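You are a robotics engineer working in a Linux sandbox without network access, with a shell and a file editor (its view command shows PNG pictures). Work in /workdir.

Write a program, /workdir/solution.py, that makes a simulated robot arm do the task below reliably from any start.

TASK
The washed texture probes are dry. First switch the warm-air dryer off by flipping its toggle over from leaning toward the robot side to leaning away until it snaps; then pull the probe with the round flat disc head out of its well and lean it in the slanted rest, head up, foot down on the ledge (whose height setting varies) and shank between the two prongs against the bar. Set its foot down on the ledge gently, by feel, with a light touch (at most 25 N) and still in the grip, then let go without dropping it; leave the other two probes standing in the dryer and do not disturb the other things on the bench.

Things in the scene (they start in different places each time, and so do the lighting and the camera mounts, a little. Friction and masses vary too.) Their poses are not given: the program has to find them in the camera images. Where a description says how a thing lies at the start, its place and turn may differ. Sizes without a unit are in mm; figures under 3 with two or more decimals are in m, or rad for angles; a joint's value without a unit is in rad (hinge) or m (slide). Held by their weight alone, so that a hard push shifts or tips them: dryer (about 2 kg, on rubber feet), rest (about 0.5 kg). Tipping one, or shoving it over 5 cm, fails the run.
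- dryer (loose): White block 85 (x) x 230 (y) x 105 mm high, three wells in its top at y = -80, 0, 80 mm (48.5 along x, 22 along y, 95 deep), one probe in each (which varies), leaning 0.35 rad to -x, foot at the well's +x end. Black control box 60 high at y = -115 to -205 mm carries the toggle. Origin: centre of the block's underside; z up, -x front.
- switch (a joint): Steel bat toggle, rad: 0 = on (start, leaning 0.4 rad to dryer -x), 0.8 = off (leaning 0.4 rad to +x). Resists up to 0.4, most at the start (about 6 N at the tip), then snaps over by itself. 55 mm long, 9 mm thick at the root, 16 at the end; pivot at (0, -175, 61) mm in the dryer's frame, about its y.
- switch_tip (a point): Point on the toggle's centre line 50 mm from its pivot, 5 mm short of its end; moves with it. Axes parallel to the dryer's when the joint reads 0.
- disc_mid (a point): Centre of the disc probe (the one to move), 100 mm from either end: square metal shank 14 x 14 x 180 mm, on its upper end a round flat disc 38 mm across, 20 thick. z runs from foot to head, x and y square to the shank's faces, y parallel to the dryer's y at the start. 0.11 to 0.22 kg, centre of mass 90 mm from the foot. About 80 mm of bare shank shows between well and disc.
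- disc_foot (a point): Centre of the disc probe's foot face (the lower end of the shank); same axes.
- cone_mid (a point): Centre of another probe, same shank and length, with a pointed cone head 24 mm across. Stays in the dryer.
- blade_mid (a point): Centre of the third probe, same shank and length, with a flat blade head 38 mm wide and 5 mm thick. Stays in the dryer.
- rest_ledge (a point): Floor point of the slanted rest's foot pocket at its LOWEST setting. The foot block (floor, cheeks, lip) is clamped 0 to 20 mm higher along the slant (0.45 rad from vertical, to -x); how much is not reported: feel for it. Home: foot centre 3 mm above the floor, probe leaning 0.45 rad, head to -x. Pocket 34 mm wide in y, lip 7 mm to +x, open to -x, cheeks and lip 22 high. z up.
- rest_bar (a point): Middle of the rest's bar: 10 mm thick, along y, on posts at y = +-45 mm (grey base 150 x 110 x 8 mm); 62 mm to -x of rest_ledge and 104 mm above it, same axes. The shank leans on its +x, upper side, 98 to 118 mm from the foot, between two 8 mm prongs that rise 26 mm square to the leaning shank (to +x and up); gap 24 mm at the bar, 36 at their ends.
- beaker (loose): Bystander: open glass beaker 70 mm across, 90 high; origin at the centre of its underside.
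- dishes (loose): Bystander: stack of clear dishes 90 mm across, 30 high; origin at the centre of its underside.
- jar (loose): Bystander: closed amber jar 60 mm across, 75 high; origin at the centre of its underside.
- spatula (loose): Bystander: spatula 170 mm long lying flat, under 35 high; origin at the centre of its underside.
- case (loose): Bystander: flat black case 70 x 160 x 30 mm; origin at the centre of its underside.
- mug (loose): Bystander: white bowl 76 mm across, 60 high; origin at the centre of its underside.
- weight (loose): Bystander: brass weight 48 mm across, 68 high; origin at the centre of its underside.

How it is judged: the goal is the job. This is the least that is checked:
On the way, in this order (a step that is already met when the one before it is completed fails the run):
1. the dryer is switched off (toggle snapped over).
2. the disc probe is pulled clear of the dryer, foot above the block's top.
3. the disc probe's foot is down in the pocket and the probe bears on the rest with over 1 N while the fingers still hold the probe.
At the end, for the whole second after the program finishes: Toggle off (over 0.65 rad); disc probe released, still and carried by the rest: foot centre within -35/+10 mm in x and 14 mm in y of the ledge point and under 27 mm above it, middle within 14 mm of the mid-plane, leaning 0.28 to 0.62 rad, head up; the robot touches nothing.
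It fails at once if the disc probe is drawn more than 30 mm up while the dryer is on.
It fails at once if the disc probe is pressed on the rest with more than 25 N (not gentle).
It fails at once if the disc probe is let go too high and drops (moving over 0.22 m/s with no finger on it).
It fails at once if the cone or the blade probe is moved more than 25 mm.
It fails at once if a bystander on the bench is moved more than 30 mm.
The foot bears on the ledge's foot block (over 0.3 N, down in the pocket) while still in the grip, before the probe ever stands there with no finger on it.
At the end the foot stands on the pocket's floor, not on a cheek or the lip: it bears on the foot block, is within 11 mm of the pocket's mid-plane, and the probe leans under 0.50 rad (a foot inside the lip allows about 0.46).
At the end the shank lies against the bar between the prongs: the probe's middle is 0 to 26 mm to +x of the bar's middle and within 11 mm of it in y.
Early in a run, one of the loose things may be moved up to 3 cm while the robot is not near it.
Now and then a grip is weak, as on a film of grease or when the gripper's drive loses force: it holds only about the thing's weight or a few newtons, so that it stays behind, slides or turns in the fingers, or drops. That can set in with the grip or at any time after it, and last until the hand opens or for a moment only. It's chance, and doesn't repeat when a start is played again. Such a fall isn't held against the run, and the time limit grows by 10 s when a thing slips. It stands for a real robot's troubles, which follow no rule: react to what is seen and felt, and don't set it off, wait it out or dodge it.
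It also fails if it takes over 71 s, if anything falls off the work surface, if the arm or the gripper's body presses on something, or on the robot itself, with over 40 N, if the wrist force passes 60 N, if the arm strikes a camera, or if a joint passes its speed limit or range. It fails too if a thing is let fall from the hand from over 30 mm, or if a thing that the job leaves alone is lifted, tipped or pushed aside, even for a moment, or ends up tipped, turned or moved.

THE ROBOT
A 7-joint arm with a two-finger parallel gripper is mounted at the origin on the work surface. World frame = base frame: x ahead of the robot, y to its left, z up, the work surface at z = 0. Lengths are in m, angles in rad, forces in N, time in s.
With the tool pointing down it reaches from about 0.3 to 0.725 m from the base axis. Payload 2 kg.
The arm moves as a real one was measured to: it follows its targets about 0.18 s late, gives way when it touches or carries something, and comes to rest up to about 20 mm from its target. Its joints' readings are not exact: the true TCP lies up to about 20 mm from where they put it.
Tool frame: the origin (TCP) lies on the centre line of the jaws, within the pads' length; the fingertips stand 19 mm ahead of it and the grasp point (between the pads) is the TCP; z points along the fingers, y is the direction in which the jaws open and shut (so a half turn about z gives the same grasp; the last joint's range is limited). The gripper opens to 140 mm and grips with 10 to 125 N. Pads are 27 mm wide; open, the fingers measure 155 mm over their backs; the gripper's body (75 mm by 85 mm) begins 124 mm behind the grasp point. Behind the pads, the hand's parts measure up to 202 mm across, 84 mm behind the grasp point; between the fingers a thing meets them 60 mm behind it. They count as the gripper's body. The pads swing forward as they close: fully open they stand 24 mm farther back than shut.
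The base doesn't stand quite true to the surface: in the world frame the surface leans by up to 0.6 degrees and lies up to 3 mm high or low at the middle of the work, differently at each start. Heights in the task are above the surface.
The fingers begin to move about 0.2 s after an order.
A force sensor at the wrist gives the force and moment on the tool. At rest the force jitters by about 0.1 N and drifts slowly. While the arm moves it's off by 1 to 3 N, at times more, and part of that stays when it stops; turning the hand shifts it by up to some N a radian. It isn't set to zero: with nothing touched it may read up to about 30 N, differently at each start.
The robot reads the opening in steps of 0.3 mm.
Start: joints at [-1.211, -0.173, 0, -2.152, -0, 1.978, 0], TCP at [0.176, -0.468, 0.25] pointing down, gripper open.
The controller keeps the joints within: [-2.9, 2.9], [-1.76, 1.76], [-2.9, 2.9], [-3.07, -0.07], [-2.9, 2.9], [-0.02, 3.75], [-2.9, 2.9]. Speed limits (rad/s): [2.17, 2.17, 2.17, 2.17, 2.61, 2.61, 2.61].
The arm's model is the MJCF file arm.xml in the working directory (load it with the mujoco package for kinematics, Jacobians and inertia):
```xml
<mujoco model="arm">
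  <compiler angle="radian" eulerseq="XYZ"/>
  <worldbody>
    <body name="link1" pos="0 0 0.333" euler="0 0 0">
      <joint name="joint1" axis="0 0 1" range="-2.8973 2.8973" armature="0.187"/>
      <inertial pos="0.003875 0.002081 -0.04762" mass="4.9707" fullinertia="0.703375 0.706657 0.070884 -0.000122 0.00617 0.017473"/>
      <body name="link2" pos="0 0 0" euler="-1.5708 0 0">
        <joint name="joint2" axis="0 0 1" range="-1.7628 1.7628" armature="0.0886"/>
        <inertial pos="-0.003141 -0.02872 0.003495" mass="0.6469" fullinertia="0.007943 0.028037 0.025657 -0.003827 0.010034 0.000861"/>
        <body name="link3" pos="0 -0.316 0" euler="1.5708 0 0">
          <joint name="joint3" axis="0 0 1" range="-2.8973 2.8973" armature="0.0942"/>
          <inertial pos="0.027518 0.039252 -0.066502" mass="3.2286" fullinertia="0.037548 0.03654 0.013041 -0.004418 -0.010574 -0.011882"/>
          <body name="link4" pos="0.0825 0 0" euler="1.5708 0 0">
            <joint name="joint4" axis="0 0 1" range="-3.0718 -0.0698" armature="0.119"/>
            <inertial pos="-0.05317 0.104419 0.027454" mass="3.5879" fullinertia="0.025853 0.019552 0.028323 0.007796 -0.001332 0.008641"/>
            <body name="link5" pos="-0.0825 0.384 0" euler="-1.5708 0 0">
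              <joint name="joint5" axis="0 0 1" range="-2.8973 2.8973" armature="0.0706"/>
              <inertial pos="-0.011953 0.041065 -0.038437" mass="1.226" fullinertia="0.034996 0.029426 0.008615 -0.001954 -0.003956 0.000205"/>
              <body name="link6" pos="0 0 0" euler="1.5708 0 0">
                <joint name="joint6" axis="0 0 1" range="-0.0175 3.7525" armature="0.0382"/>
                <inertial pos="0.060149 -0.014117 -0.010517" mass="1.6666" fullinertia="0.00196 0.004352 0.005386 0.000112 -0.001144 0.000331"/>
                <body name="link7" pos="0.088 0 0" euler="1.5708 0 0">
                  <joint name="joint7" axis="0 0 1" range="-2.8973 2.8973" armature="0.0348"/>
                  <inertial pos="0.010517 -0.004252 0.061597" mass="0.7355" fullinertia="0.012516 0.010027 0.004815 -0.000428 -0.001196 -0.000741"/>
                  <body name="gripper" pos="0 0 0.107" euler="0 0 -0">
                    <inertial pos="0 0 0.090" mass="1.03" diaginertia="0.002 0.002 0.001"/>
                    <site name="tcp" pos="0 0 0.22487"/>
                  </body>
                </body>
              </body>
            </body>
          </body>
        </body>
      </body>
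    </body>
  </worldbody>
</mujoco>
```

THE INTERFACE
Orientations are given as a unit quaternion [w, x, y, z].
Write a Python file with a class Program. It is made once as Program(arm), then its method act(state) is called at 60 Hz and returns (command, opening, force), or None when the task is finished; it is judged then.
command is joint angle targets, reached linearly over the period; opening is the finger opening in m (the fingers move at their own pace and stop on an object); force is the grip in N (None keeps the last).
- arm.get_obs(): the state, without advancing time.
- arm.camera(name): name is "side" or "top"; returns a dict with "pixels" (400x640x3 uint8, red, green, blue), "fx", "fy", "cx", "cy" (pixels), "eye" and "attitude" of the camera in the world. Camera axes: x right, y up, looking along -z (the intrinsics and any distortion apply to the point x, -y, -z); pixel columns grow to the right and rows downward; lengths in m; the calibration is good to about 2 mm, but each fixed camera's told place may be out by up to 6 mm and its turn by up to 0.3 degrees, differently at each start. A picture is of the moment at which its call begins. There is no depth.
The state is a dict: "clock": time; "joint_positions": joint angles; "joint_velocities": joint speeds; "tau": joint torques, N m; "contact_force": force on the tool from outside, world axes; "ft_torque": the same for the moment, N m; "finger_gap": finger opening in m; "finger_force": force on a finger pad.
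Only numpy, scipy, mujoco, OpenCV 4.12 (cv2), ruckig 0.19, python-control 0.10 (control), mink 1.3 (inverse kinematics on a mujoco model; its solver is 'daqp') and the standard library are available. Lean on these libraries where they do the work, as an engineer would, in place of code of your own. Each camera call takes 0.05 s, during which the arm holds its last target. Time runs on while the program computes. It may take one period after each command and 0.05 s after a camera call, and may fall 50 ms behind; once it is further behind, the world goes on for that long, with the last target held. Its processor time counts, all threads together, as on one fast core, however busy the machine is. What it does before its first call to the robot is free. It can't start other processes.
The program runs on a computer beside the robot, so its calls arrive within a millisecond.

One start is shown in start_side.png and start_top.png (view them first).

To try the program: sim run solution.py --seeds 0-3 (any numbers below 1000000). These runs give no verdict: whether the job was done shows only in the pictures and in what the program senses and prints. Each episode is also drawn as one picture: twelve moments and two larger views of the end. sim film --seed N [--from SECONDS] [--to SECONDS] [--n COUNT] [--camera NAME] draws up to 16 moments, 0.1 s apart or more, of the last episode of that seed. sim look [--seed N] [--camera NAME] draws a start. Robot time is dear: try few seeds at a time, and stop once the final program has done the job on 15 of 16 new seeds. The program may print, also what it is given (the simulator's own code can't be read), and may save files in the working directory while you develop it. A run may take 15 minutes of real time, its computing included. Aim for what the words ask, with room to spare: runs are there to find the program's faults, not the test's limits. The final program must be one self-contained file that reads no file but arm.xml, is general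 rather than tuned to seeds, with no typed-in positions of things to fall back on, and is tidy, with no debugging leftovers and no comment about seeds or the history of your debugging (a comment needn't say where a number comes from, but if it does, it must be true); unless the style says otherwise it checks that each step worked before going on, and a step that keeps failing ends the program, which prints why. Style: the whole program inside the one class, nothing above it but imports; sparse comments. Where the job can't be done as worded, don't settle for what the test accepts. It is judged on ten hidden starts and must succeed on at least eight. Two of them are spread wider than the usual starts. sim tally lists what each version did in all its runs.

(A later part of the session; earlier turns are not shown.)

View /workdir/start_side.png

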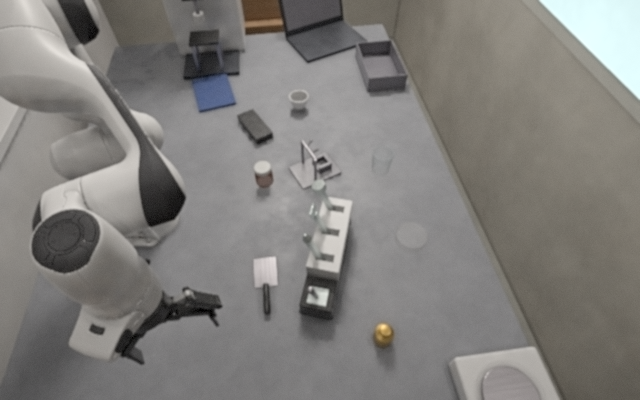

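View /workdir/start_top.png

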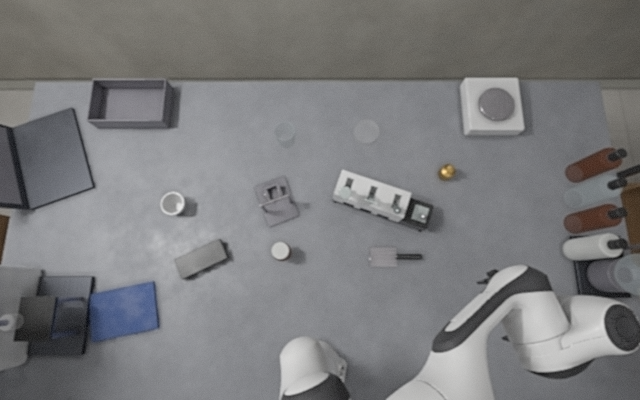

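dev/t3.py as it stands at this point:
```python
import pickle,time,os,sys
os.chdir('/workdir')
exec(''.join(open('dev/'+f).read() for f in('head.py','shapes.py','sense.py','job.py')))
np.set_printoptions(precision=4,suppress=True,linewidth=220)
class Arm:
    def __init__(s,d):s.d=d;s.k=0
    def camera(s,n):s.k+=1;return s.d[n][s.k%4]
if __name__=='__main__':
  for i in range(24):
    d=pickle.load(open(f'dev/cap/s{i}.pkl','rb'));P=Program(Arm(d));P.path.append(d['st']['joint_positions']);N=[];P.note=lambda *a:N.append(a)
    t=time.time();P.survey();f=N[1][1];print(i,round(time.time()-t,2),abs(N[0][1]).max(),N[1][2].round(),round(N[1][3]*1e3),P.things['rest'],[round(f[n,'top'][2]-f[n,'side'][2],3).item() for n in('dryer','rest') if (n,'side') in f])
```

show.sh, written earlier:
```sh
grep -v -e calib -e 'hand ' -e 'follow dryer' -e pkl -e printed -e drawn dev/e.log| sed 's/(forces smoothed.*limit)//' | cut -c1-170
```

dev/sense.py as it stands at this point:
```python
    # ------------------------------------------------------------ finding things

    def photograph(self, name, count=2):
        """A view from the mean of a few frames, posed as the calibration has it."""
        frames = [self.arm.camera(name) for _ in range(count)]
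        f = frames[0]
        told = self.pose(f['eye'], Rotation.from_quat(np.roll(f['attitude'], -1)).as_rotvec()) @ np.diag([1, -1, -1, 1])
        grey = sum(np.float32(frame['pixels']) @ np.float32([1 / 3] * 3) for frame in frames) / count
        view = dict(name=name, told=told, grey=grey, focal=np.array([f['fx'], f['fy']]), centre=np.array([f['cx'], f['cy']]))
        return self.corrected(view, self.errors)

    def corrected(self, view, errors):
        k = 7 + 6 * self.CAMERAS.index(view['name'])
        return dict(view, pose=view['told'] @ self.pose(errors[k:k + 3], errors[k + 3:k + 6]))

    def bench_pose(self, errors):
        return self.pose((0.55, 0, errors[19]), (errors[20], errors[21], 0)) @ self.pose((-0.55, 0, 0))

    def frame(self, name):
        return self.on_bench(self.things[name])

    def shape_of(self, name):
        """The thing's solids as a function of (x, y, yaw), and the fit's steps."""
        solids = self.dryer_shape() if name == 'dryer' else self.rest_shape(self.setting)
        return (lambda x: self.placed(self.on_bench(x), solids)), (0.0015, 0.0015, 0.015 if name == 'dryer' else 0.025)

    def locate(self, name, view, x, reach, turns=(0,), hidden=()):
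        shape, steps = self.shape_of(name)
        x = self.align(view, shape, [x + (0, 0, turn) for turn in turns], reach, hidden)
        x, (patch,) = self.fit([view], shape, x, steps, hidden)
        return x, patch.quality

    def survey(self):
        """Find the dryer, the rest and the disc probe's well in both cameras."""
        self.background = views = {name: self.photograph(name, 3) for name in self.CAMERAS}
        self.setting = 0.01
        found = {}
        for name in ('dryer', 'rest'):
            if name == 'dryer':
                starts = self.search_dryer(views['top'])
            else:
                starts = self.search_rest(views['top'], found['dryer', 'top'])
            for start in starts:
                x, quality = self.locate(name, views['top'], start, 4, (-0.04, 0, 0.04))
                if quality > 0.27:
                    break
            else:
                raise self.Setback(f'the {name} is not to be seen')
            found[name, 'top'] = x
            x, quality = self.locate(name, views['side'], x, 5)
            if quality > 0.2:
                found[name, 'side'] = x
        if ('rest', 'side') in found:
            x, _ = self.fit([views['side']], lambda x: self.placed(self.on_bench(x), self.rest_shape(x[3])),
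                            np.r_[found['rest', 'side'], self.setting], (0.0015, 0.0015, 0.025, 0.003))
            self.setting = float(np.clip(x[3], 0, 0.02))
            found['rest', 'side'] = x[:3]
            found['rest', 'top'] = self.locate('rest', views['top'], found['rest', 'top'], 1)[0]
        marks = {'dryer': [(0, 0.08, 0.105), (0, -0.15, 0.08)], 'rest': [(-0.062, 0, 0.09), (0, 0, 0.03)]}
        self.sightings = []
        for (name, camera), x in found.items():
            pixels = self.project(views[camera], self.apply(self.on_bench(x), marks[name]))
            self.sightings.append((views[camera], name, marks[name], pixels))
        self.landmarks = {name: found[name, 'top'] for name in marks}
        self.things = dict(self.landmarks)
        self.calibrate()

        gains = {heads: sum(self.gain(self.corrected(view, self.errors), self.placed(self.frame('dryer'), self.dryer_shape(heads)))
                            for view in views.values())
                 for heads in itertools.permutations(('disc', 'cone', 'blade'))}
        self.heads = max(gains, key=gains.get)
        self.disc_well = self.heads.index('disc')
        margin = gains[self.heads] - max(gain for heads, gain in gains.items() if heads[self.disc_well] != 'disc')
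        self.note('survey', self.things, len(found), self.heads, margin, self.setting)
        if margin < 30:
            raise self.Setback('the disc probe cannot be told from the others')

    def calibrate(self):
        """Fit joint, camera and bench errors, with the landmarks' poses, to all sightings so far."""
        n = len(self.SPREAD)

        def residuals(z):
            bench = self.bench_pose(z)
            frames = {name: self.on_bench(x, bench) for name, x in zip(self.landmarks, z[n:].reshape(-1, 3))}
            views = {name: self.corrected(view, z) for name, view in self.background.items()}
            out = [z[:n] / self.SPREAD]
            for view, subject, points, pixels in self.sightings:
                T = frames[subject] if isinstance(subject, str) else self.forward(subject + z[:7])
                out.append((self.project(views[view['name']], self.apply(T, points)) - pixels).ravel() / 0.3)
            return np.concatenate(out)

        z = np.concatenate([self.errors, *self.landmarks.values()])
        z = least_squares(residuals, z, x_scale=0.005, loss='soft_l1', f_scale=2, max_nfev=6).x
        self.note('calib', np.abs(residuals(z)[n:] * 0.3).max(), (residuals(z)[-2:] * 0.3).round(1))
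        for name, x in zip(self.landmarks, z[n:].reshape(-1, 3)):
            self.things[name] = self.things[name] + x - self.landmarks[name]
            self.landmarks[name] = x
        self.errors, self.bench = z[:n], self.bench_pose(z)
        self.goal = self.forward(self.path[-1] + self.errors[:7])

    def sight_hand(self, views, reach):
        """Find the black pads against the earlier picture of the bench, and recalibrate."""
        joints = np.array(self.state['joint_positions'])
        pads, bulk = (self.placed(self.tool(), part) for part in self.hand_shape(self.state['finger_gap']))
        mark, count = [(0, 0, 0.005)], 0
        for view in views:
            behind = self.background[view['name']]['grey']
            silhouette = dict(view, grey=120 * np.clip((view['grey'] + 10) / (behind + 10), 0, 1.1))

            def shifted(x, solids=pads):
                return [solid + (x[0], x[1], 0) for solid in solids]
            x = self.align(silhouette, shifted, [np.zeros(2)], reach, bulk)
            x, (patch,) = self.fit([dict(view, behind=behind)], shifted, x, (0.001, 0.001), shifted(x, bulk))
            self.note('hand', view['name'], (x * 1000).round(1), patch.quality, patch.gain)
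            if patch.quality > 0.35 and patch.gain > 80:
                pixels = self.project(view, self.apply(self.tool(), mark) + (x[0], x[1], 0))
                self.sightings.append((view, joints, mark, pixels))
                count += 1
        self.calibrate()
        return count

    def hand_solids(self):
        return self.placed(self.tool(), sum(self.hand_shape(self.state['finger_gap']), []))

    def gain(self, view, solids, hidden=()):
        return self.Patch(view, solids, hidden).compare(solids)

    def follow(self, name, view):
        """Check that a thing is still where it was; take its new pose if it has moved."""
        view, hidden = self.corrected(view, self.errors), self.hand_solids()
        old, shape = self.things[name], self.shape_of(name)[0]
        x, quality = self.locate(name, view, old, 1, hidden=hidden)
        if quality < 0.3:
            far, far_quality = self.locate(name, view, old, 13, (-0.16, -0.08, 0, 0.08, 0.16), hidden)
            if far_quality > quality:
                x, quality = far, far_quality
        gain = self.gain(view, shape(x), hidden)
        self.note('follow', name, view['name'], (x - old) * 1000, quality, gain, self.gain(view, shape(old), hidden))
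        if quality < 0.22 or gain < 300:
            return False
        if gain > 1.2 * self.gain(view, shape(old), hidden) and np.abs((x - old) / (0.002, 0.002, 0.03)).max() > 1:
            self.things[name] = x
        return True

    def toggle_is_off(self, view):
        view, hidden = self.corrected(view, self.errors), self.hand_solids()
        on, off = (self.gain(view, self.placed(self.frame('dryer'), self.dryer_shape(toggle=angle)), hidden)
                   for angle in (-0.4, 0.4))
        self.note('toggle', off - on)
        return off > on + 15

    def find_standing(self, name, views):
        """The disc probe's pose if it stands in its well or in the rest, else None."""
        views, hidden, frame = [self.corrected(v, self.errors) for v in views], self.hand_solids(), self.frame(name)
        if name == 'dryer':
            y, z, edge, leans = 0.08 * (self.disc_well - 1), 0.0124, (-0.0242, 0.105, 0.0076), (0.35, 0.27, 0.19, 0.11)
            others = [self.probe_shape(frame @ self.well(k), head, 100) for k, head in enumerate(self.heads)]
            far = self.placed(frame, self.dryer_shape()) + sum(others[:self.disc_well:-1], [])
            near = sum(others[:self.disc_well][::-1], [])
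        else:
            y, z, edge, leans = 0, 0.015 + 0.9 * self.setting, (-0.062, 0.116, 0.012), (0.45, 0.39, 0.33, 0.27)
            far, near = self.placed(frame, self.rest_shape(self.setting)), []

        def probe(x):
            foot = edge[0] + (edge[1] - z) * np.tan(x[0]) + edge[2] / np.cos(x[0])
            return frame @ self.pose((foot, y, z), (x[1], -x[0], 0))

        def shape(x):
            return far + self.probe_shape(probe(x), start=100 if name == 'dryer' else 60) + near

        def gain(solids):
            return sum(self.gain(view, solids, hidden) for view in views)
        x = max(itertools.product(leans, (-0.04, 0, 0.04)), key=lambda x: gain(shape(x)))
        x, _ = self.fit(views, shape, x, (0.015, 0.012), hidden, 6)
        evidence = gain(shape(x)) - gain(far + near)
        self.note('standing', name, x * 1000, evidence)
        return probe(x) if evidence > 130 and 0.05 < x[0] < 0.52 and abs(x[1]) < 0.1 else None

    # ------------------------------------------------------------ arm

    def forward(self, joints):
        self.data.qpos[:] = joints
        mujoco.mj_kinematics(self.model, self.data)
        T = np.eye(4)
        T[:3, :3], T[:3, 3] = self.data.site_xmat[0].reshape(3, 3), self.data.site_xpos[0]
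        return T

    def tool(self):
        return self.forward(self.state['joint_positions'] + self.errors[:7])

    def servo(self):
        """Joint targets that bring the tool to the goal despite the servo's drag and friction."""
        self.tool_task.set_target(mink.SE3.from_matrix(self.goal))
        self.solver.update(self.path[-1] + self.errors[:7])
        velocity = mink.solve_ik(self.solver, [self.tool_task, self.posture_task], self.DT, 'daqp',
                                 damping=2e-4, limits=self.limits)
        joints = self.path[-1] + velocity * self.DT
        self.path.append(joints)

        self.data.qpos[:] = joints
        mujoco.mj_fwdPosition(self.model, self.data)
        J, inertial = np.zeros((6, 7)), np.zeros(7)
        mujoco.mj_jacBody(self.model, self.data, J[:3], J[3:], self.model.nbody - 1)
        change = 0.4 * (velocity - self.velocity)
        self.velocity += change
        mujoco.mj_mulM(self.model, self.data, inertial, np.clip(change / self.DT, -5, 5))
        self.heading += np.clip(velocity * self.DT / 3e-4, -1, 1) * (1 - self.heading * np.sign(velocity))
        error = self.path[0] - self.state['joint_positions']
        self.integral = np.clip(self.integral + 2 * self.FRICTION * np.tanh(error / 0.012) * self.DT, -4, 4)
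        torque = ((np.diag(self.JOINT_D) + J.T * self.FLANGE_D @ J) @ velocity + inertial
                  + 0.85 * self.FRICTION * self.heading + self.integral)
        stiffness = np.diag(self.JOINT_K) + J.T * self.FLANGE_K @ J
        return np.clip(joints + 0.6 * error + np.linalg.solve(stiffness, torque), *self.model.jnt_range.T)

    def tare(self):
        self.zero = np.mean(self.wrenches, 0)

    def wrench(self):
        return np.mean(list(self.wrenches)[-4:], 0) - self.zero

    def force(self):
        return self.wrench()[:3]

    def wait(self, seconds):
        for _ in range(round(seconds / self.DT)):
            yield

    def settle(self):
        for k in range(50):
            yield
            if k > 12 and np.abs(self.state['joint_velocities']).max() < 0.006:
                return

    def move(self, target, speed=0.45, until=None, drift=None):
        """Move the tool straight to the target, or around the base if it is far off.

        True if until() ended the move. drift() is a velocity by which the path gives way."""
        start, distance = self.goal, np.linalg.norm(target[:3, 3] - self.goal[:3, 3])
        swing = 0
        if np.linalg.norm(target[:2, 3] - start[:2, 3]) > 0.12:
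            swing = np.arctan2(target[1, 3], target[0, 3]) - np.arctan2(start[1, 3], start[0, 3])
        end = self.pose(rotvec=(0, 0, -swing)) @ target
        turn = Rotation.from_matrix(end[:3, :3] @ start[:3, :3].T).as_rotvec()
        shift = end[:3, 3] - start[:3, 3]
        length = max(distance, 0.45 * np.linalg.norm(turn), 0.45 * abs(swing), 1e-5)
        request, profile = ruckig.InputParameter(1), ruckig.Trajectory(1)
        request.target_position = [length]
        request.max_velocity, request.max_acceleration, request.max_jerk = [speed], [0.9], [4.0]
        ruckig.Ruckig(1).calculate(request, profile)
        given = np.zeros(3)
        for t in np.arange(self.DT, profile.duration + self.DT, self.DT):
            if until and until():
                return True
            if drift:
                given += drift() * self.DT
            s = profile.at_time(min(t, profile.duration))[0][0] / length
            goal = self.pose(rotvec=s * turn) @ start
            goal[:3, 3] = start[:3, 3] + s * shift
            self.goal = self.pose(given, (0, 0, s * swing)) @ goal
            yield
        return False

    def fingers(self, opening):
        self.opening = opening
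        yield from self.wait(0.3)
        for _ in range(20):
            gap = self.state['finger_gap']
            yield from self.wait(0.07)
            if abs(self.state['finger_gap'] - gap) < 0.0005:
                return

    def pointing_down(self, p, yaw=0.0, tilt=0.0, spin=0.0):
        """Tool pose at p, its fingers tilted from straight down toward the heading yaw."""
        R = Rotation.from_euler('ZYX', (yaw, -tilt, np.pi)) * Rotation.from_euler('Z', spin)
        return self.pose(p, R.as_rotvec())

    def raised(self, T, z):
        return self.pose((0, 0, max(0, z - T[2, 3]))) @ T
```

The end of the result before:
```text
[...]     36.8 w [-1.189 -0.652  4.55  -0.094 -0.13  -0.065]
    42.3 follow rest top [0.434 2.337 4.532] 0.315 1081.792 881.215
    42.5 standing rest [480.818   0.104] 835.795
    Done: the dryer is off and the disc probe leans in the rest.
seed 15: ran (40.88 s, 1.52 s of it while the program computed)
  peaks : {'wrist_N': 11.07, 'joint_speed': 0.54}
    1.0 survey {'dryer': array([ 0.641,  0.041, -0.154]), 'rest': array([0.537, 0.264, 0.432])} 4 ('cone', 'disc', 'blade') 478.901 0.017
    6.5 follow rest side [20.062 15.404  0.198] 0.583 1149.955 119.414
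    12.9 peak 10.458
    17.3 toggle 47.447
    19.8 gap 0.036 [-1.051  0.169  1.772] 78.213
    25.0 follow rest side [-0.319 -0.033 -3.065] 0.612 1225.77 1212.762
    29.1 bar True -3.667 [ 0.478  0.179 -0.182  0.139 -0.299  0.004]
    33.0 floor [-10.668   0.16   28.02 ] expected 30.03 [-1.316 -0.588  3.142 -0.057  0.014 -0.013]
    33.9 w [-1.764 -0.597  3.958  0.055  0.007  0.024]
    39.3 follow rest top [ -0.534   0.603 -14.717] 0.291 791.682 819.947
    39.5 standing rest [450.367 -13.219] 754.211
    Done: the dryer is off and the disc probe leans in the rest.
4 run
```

```bash
cd /workdir; sed -i 's/return off > on + 15/return off > on/' dev/sense.py
cat > dev/fault.py <<'E'

_Q = Program
class Program(_Q):
    n=0
    def grasp_on(s,probe,back=0.):
        T=super().grasp_on(probe,back)
        if np.allclose(probe,np.eye(4)) : return T
        if FAULT=='turn': T=probe@s.pose((0,0,.19),(0,-.25,0))@s.pose((0,0,-.19))@super().grasp_on(np.eye(4),back)
        if FAULT=='slide': T=super().grasp_on(probe,back+.028*(back==0))
        return T
    def act(s,st):
        on=FAULT in('behind','weak') and s.held is not None and s.n<2
        if s.n==1 and s.held is None: s.n=2; on=False
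        if on and s.n==0: s.n=1; s.z0=s.goal[2,3]
        if on and FAULT=='behind' and s.tool()[2,3]<s.z0+.055: st=dict(st,finger_force=78.)
        r=super().act(st)
        if r is not None and on and s.held is not None and s.tool()[2,3]<s.z0+.052: r=(r[0],.04,r[2])
        return r
E
cat > dev/gof.sh <<'E'
#!/bin/bash
cd /workdir; (cat dev/head.py dev/shapes.py dev/sense.py dev/job.py dev/wrap.py; echo "FAULT='$1'"; cat dev/fault.py) > dev/f_$1.py
sim run dev/f_$1.py --seeds $2 > dev/e.log; cat dev/e.log >> dev/all.log; echo == $1; sh dev/show.sh; grep drawn dev/e.log
python - <<'F'
import re,os
s=open('dev/e.log').read()
for m in re.finditer(r'seed (\d+):(?:(?!\nseed ).)*?(dev/cap/e\d+\.pkl)',s,re.S):
    os.rename(m.group(2),'dev/cap/r%s.pkl'%m.group(1))
F
E
chmod +x dev/gof.sh; dev/gof.sh behind 16; dev/gof.sh weak 17; dev/gof.sh turn 18; dev/gof.sh slide 19
```

```text
== behind
seed 16: ran (52.2 s, 2.87 s of it while the program computed)
  peaks : {'wrist_N': 10.85, 'joint_speed': 0.65}
    1.7 survey {'dryer': array([ 0.621, -0.219, -0.509]), 'rest': array([0.499, 0.255, 0.448])} 4 ('disc', 'blade', 'cone') 456.024 0.02
    7.5 follow rest side [ -7.075 -18.749  -0.861] 0.534 971.043 145.468
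    14.1 peak 10.268
    18.9 toggle 82.395
    21.4 gap 0.036 [-0.862  0.234  1.076] 78.301
    Trying again at 22.4 s: the probe slipped out of the fingers
    26.6 follow rest top [0.742 1.585 7.677] 0.464 1226.578 1119.14
    27.0 standing dryer [357.634   1.784] 598.868
    31.2 gap 0.036 [-0.679  0.574  0.816] 78.259
    37.0 follow rest side [-0.075  0.174  1.051] 0.555 1005.886 1005.698
    40.6 bar True -0.168 [ 1.003  0.529  0.155  0.125 -0.306  0.005]
    44.3 floor [-8.072 -0.026 30.683] expected 32.7 [-1.336 -0.219  3.158  0.174  0.063  0.074]
    45.2 w [-1.226 -0.091  3.355  0.078  0.013  0.023]
    50.6 follow rest top [-0.184  0.433  9.916] 0.283 787.355 775.886
    50.8 standing rest [434.683   4.996] 518.561
    Done: the dryer is off and the disc probe leans in the rest.
1 run
seed 16 drawn, picture: /workdir/pics/film_47_16.png
== weak
seed 17: ran (50.68 s, 2.48 s of it while the program computed)
  peaks : {'wrist_N': 11.25, 'joint_speed': 0.65}
    1.4 survey {'dryer': array([ 0.49 , -0.226, -0.665]), 'rest': array([0.558, 0.093, 0.006])} 4 ('cone', 'blade', 'disc') 1102.722 0.009
    6.5 follow rest side [  0.299 -17.187  -7.754] 0.468 1524.773 726.529
    13.0 peak 10.455
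    17.2 toggle 372.276
    19.7 gap 0.036 [-0.829  0.457  1.655] 78.234
    Trying again at 20.4 s: the probe sticks or the grip is weak
    25.0 follow rest top [ 0.303  2.102 34.149] 0.427 959.884 944.809
    25.4 standing dryer [347.268  -1.721] 1195.485
    29.9 gap 0.036 [-1.236 -0.11   1.834] 78.256
    35.1 follow rest side [0.203 0.23  1.225] 0.548 1683.879 1709.563
    39.1 bar True -3.066 [ 0.831  0.179 -0.093 -0.026 -0.339 -0.01 ]
    43.1 floor [-8.296  0.269 23.098] expected 23.108 [-0.995 -0.068  3.167 -0.005 -0.05  -0.008]
    44.0 w [-1.36  -0.063  3.768 -0.041  0.062 -0.013]
    49.1 follow rest top [-0.051  1.803 29.898] 0.246 633.023 573.798
    49.3 standing rest [452.081 -10.479] 1624.724
    Done: the dryer is off and the disc probe leans in the rest.
1 run
seed 17 drawn, picture: /workdir/pics/film_48_17.png
== turn
seed 18: ran (47.28 s, 1.77 s of it while the program computed)
  peaks : {'wrist_N': 10.59, 'joint_speed': 0.51}
    1.2 survey {'dryer': array([0.634, 0.02 , 0.244]), 'rest': array([ 0.628,  0.274, -0.029])} 4 ('cone', 'blade', 'disc') 519.131 0.017
    10.0 follow rest side [  5.904  10.101 -27.301] 0.331 667.375 421.506
    16.3 peak 9.936
    21.1 toggle 249.246
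    23.6 gap 0.036 [-0.762 -0.218  0.979] 78.261
    29.0 follow rest side [-1.394 19.736 35.636] 0.531 1240.516 747.347
    31.1 bar True 35.601 [ 0.853 -0.262  0.181 -0.031 -0.39  -0.006]
    34.4 bar True 2.34 [ 0.747 -0.169  0.106 -0.023 -0.323 -0.016]
    39.0 floor [ 1.184  0.844 15.983] expected 30.283 [-1.139 -0.565  3.023 -0.15  -0.202 -0.075]
    39.9 w [-1.844 -1.057  4.935 -0.4   -0.359 -0.224]
    45.7 follow rest top [ -0.764   1.655 -13.352] 0.315 1014.243 874.502
    45.9 standing rest [429.896   4.811] 530.328
    Done: the dryer is off and the disc probe leans in the rest.
1 run
seed 18 drawn, picture: /workdir/pics/film_49_18.png
== slide
seed 19: ran (40.45 s, 1.68 s of it while the program computed)
  peaks : {'wrist_N': 10.7, 'joint_speed': 0.68}
    1.2 survey {'dryer': array([ 0.483, -0.186, -0.923]), 'rest': array([ 0.49 ,  0.293, -0.058])} 4 ('disc', 'blade', 'cone') 439.389 0.009
    7.1 follow rest side [18.696 12.506  5.364] 0.481 596.885 105.675
    13.9 peak 10.085
    18.8 toggle 273.658
    20.9 gap 0.034 [-0.274  0.206 -0.063] 79.517
    26.6 follow rest side [ 0.296 -0.082 -3.835] 0.499 614.035 625.528
    30.3 bar True -0.053 [ 0.9    0.11  -0.008 -0.021 -0.337 -0.008]
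    32.7 floor [-20.403   0.806  58.426] expected 22.851 [-1.703 -0.431  3.118 -0.273  0.024 -0.104]
    33.6 w [-0.837  0.221  2.286  0.014 -0.002  0.006]
    38.9 follow rest top [ 0.653  0.749 -1.385] 0.338 857.932 827.155
    39.0 standing rest [469.932 -35.676] 528.414
    Done: the dryer is off and the disc probe leans in the rest.
1 run
seed 19 drawn, picture: /workdir/pics/film_50_19.png
```

View /workdir/pics/film_49_18.png

```bash
cd /workdir; grep -A16 'seed 18: ran' dev/all.log | grep -e hand -e calib; grep ' hand ' dev/all.log | awk '{print $3, $(NF-1), $NF}' | sort -k1,1 -k2,2n | awk '{a[$1]=a[$1]" "$2} END{for(k in a)print k,substr(a[k],1,260)}'
cat > dev/k1.py <<'E'
from t3 import *
from multiprocessing import Pool
class K(Program):
    def survey(s): s.things=dict(dryer=s.D,rest=s.Rr);s.setting=.01
    def photograph(s,*a): return None
    def sight_hand(s,v,r): return len(v)
    def follow(s,*a): return True
    def toggle_is_off(s,v): return True
    def find_standing(s,*a): return 1
    def force(s): return np.array([0,0,4.]) if s.held is not None and s.foot()[2]<.015 else np.zeros(3)
def run(seed):
    r=np.random.default_rng(seed);P=K(None);P.disc_well=int(r.integers(3))
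    y=r.uniform(-.29,.1);P.D=np.array([r.uniform(.40,.74),y,np.arctan2(y,.55)*.8+r.uniform(-.7,.55)]);y=r.uniform(.05,.42);P.Rr=np.array([r.uniform(.44,.72),y,r.uniform(-.3,.7)])
    q=np.array([-1.211,-.173,0,-2.152,0,1.978,0]);t=0;E=[];import io,contextlib
    with contextlib.redirect_stdout(io.StringIO()) as f:
      while 1:
        st=dict(clock=t,joint_positions=q,joint_velocities=np.zeros(7),contact_force=np.zeros(3),ft_torque=np.zeros(3),finger_gap=max(P.opening,.036),finger_force=78)
        if P.act(st) is None:break
        v=abs(P.path[-1]-P.path[-2]).max()*60;q=P.path[-1];T=P.forward(q);t+=1/60
        E.append((t,np.linalg.norm(T[:3,3]-P.goal[:3,3])*1e3,Rotation.from_matrix(T[:3,:3]@P.goal[:3,:3].T).magnitude(),v,q[3],abs(q[6]),T[2,3]))
    E=np.array(E);lo=E[E[:,6]<.27]
    return seed,P.D,P.Rr,P.disc_well,E[:,1].max(),E[E[:,1].argmax(),0],lo[:,1].max(),lo[:,2].max(),E[:,3].max(),E[E[:,3].argmax(),0],E[:,4].min(),E[:,4].max(),E[:,5].max(),t,f.getvalue()[:4]
if __name__=='__main__':
  with Pool(4) as p:R=p.map(run,range(80))
  for r in R:
    if r[4]>3 or r[8]>1.29 or r[7]>.01:print(r[0],r[1].round(2),r[2].round(2),r[3],np.round(r[4:-1],2),r[-1])
  print(np.median([r[4:-1] for r in R],0))
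E
OMP_NUM_THREADS=1 python dev/k1.py
```

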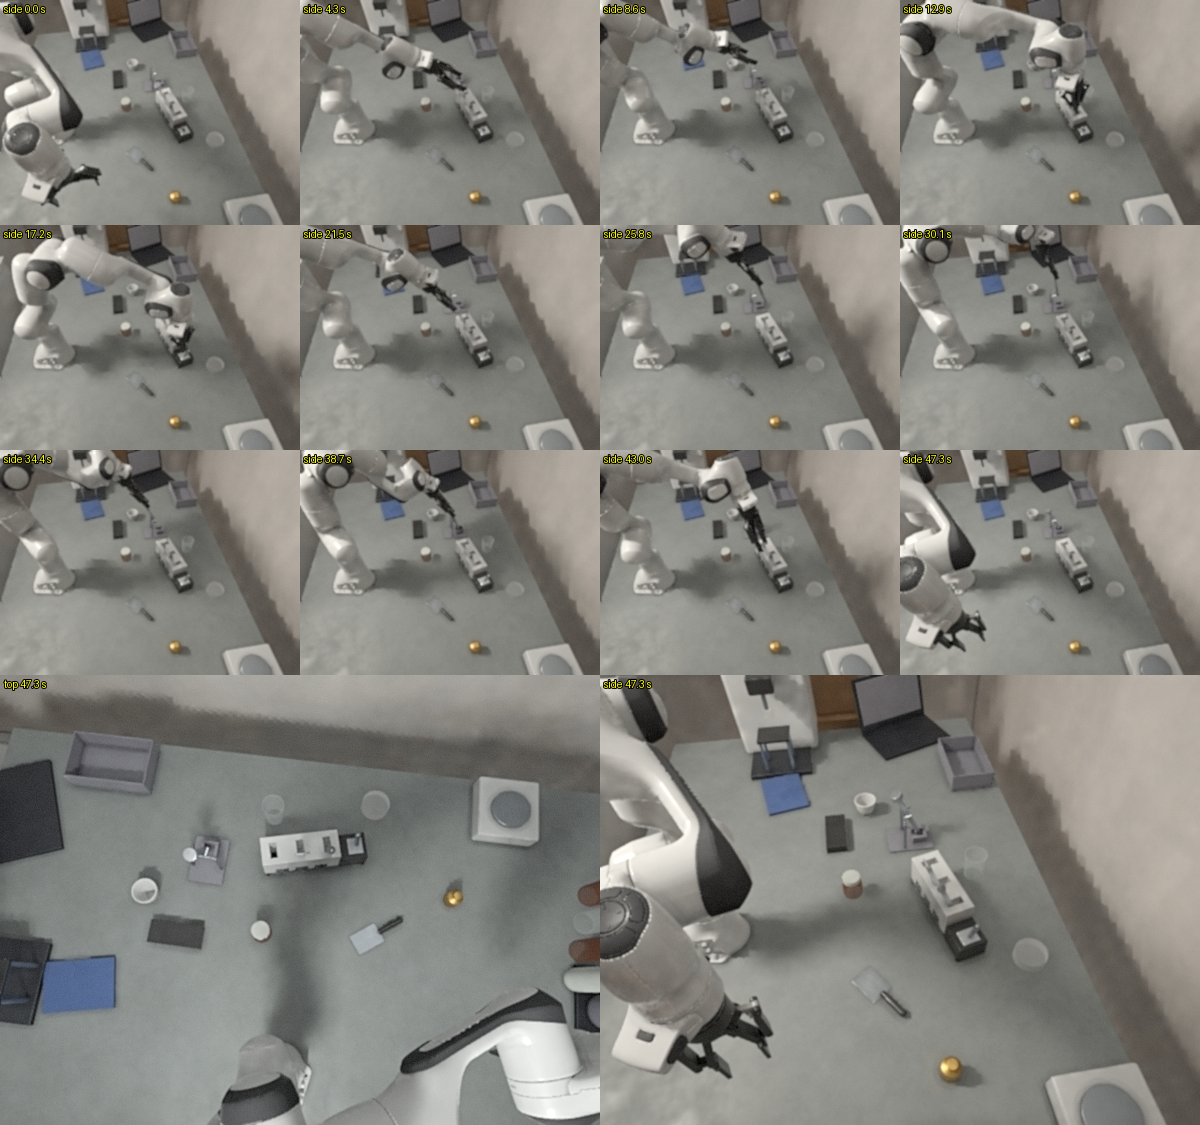

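```text
    1.1 calib 0.458 [0.  0.4]
    4.4 hand top [-8.5  4.9] 0.467 240.662
    4.4 hand side [-6.3 -2.7] 0.536 802.999
    4.4 calib 0.455 [-0.2 -0.1]
    6.5 hand top [ 2.5 -2.8] 0.33 200.916
    6.5 hand side [-0.5 -4. ] 0.75 604.665
    6.5 calib 0.466 [ 0.  -0.2]
    7.9 hand top [ 2.4 -1.2] 0.331 186.176
    7.9 hand side [ 0.3 -1.8] 0.701 424.488
    7.9 calib 0.465 [-0.1 -0.2]
    9.9 hand top [ 0.5 -1. ] 0.494 226.931
    9.9 hand side [-0.3 -1.4] 0.832 834.516
side  0.13 0.189 0.258 0.277 0.321 0.341 0.389 0.402 0.403 0.419 0.422 0.454 0.47 0.486 0.492 0.493 0.495 0.508 0.515 0.523 0.53 0.53 0.531 0.532 0.532 0.533 0.536 0.547 0.556 0.558 0.558 0.559 0.562 0.566 0.567 0.568 0.586 0.589 0.598 0.603 0.606 0.612 0.615 0.618
top  0.201 0.257 0.33 0.331 0.344 0.353 0.375 0.395 0.413 0.416 0.421 0.439 0.454 0.465 0.467 0.467 0.47 0.475 0.49 0.494 0.495 0.5 0.5 0.501 0.508 0.533 0.536 0.537 0.541 0.546 0.547 0.548 0.559 0.56 0.564 0.571 0.575 0.576 0.585 0.601 0.604 0.614 0.616 0.628 0.6
0 [ 0.41 -0.18 -0.94] [0.7  0.35 0.31] 2 [ 3.06  1.18  0.27  0.    1.3   1.22 -2.99 -1.42  1.78 36.32] Done
2 [ 0.68 -0.17 -0.83] [ 0.64  0.27 -0.11] 2 [ 0.14  4.97  0.03  0.    1.3   4.75 -2.82 -1.4   2.04 36.25] Done
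3 [ 0.67 -0.2  -0.25] [0.56 0.08 0.18] 2 [ 0.24  1.27  0.03  0.    1.3   4.5  -2.82 -1.51  1.25 34.62] Done
4 [ 0.73 -0.09 -0.73] [0.55 0.27 0.5 ] 2 [ 0.16  5.12  0.03  0.    1.3   4.82 -2.82 -1.15  2.09 36.17] Done
5 [ 0.58  0.03 -0.31] [0.55 0.07 0.11] 2 [ 0.1   4.1   0.03  0.    1.3   4.22 -2.83 -2.04  1.63 32.95] Done
6 [ 0.53 -0.16 -0.45] [0.62 0.42 0.37] 1 [ 0.28  1.27  0.03  0.    1.3   4.87 -2.82 -1.58  1.38 36.63] Done
7 [ 0.66  0.06 -0.33] [ 0.68  0.16 -0.29] 2 [ 0.12  4.53  0.03  0.    1.3   4.43 -2.83 -1.93  1.79 32.67] Done
9 [ 0.61 -0.18  0.02] [0.7  0.31 0.56] 1 [ 0.24  1.27  0.03  0.    1.3   1.17 -2.82 -1.5   0.94 36.05] Done
10 [ 0.68 -0.21 -0.8 ] [0.48 0.24 0.39] 2 [ 0.41  1.27  0.03  0.    1.3   4.83 -2.86 -1.41  1.93 36.25] Done
11 [ 0.6 -0.1 -0.8] [ 0.7   0.1  -0.23] 0 [ 0.12  4.53  0.03  0.    1.3   4.45 -2.83 -1.68  2.1  35.95] Done
12 [ 0.46  0.08 -0.36] [0.5  0.18 0.37] 1 [ 0.11  4.38  0.04  0.    1.3   4.7  -2.95 -2.04  1.8  34.57] Done
13 [ 0.68  0.04 -0.31] [0.71 0.08 0.31] 2 [ 0.12  4.23  0.03  0.    1.3   4.13 -2.82 -1.92  1.73 33.75] Done
15 [ 0.52  0.03 -0.6 ] [0.48 0.26 0.42] 2 [ 0.12  4.7   0.04  0.    1.3   4.82 -2.87 -1.99  2.05 36.07] Done
16 [ 0.43 -0.12 -0.44] [0.45 0.28 0.57] 1 [ 0.11  1.27  0.04  0.    1.3   1.2  -2.93 -2.04  1.29 35.8 ] Done
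17 [ 0.59 -0.23 -0.55] [0.55 0.13 0.13] 2 [ 1.52  1.2   0.04  0.    1.3   1.33 -2.82 -1.94  1.46 35.02] Done
18 [ 0.5  -0.01 -0.61] [0.6  0.41 0.34] 2 [ 0.11  4.8   0.04  0.    1.3   4.95 -2.91 -1.65  1.93 36.25] Done
19 [ 0.49  0.07 -0.52] [0.64 0.16 0.48] 1 [ 0.12  4.27  0.04  0.    1.3   4.4  -2.93 -1.89  2.04 35.72] Done
21 [ 0.64 -0.05 -0.67] [0.71 0.28 0.12] 0 [ 0.12  4.87  0.03  0.    1.3   4.75 -2.82 -1.45  2.02 36.68] Done
22 [ 0.43 -0.21 -0.18] [0.72 0.22 0.55] 2 [ 4.81  1.17  0.95  0.    1.3   1.08 -2.9  -1.54  0.86 35.38] Done
23 [ 0.44 -0.04 -0.62] [ 0.68  0.29 -0.1 ] 0 [ 4.16  8.45  4.16  0.01  1.3   4.77 -2.99 -1.5   2.05 36.73] Done
24 [ 0.6  -0.13 -0.26] [0.6  0.26 0.57] 1 [ 0.1   4.68  0.03  0.    1.3   4.63 -2.82 -1.93  1.28 35.6 ] Done
25 [ 0.47 -0.29 -0.63] [0.49 0.05 0.69] 1 [ 5.01  1.17  0.99  0.    1.3   1.2  -2.82 -2.04  1.29 34.8 ] Done
26 [ 0.42 -0.2  -0.09] [0.59 0.35 0.33] 2 [ 3.83  1.18  0.57  0.    1.3   1.2  -2.94 -1.8   0.78 36.15] Done
27 [ 0.44 -0.17 -0.53] [ 0.66  0.39 -0.29] 0 [ 1.41  1.22  0.04  0.    1.3   1.33 -2.9  -1.08  1.32 37.28] Done
28 [ 0.66  0.06 -0.58] [0.53 0.07 0.58] 1 [ 0.13  4.32  0.03  0.    1.3   4.18 -2.82 -2.02  2.15 35.5 ] Done
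29 [ 0.58 -0.09 -0.5 ] [0.45 0.1  0.09] 2 [ 1.05 27.28  1.05  0.    1.3   4.52 -2.99 -2.    1.63 34.9 ] Done
30 [ 0.43 -0.12 -0.13] [0.68 0.34 0.03] 0 [ 0.13  1.27  0.03  0.    1.3   1.2  -2.86 -1.42  0.97 36.67] Done
31 [ 0.63 -0.26 -0.47] [ 0.45  0.3  -0.25] 1 [ 2.3   1.2   0.06  0.    1.3   1.23 -2.82 -1.69  1.5  36.73] Done
32 [ 0.53 -0.07 -0.39] [0.71 0.3  0.67] 2 [ 0.62 19.42  0.03  0.    1.3   4.75 -2.82 -1.42  1.49 35.65] Done
33 [ 0.71 -0.07 -0.48] [0.54 0.27 0.46] 2 [ 0.13  4.97  0.03  0.    1.3   4.8  -2.82 -1.52  1.76 35.77] Done
35 [ 0.72 -0.11  0.32] [0.44 0.09 0.15] 0 [356.73  25.77 131.48   0.18   1.3   19.58  -2.82  -0.15   0.86  53.12] Done
36 [ 0.7  -0.13 -0.39] [0.58 0.3  0.24] 1 [ 0.13  4.92  0.03  0.    1.3   4.85 -2.82 -1.64  1.51 36.15] Done
38 [ 0.64 -0.19 -0.18] [0.45 0.4  0.54] 0 [ 0.3   1.27  0.03  0.    1.3   1.17 -2.82 -1.57  1.15 37.4 ] Done
40 [ 0.72 -0.02 -0.65] [0.7  0.31 0.18] 1 [ 0.15  5.03  0.03  0.    1.3   4.75 -2.82 -1.49  2.11 36.32] Done
41 [0.44 0.01 0.35] [0.54 0.36 0.21] 1 [ 0.1  19.22  0.03  0.    1.3  19.43 -2.92 -1.89  0.82 35.78] Done
42 [ 0.69 -0.12  0.  ] [0.71 0.08 0.46] 0 [ 0.11  4.3   0.03  0.    1.3   4.27 -2.82 -1.36  1.11 35.07] Done
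43 [ 0.41 -0.27 -0.02] [0.5  0.27 0.45] 1 [ 5.1   1.17  1.    0.    1.3   1.12 -2.82 -1.93  0.99 36.62] Done
44 [ 0.54 -0.19  0.25] [ 0.68  0.11 -0.14] 2 [ 0.97  1.22  0.04  0.    1.3   1.35 -2.82 -1.61  0.82 34.9 ] Done
46 [ 0.49 -0.26 -0.28] [0.46 0.4  0.33] 1 [ 4.89  1.17  0.97  0.    1.3   1.2  -2.82 -1.95  0.99 37.23] Done
47 [ 0.56  0.   -0.56] [ 0.53  0.41 -0.1 ] 0 [ 0.11  4.92  0.03  0.    1.3   5.02 -2.83 -1.66  1.95 37.2 ] Done
50 [0.59 0.04 0.57] [ 0.62  0.14 -0.23] 2 [ 0.06  4.28  0.03  0.    1.3  18.9  -2.83 -1.6   0.94 34.92] Done
51 [ 0.49 -0.17 -0.66] [0.5  0.34 0.51] 1 [ 0.95  1.22  0.04  0.    1.3   1.35 -2.83 -2.04  1.56 36.35] Done
52 [ 0.58 -0.07 -0.79] [0.71 0.25 0.1 ] 2 [ 0.12  4.65  0.03  0.    1.3   4.68 -2.83 -1.52  2.13 35.98] Done
55 [ 0.47  0.05 -0.34] [0.65 0.23 0.4 ] 2 [ 0.1   4.45  0.04  0.    1.3   4.62 -2.9  -1.81  1.68 35.4 ] Done
56 [ 0.73 -0.28 -0.17] [0.51 0.25 0.31] 1 [278.57  26.67 103.49   0.14   1.3   12.37  -2.82  -0.15   1.14  50.7 ] Done
57 [ 0.69 -0.11 -0.43] [0.48 0.2  0.13] 0 [ 0.12  4.82  0.03  0.    1.3   4.77 -2.87 -1.79  1.6  36.13] Done
58 [ 0.48  0.05 -0.36] [0.48 0.36 0.01] 1 [ 0.1   4.83  0.04  0.    1.3   5.03 -2.89 -1.95  1.73 36.2 ] Done
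60 [ 0.42 -0.28  0.16] [0.59 0.37 0.67] 0 [ 5.09  1.17  1.    0.    1.3   1.15 -2.82 -1.77  1.35 37.53] Done
62 [ 0.67  0.   -0.34] [0.7  0.31 0.21] 1 [ 0.11  4.82  0.03  0.    1.3   4.75 -2.82 -1.49  1.67 35.97] Done
65 [ 0.53 -0.09 -0.54] [ 0.61  0.4  -0.02] 0 [ 0.1   4.82  0.03  0.    1.3   4.97 -2.83 -1.51  1.64 37.15] Done
66 [ 0.42 -0.02  0.05] [ 0.68  0.22 -0.2 ] 2 [ 1.55 14.92  1.55  0.    1.3  18.65 -2.99 -1.6   0.99 35.1 ] Done
67 [ 0.57 -0.24 -0.66] [0.56 0.27 0.01] 2 [ 2.28  1.2   0.06  0.    1.3   1.33 -2.82 -1.92  1.55 35.95] Done
68 [0.63 0.04 0.14] [ 0.63  0.41 -0.17] 1 [ 1.09 19.58  0.03  0.    1.3  19.53 -2.82 -1.26  1.23 36.23] Done
70 [ 0.51 -0.01  0.5 ] [ 0.57  0.32 -0.09] 1 [ 0.15 19.78  0.03  0.    1.3  19.83 -2.82 -1.79  1.17 36.07] Done
71 [ 0.66 -0.08 -0.03] [0.45 0.13 0.22] 2 [ 1.29 28.27  1.29  0.    1.3  31.2  -2.99 -1.62  1.16 34.85] Done
72 [ 0.48 -0.29 -0.94] [0.53 0.31 0.27] 2 [ 5.    1.17  0.99  0.    1.3   1.07 -2.82 -2.03  1.7  36.42] Done
73 [ 0.49 -0.17  0.29] [0.45 0.13 0.55] 2 [ 0.95  1.22  0.69  0.    1.3   1.35 -2.99 -1.79  0.86 34.68] Done
74 [ 0.63 -0.09  0.01] [ 0.59  0.26 -0.3 ] 0 [ 0.12 19.82  0.03  0.    1.3  19.9  -2.82 -1.7   1.3  36.15] Done
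75 [ 0.63 -0.23 -0.16] [0.65 0.4  0.63] 1 [ 1.2   1.22  0.04  0.    1.3   1.33 -2.82 -1.52  1.07 36.75] Done
79 [ 0.71 -0.26 -1.01] [0.48 0.08 0.18] 0 [ 3.69 31.55  3.69  0.01  1.3   1.33 -2.99 -1.61  2.17 36.05] Done
[ 0.1215  4.4833  0.0333  0.0001  1.3     4.4583 -2.8257 -1.687   1.31   35.95  ]
```

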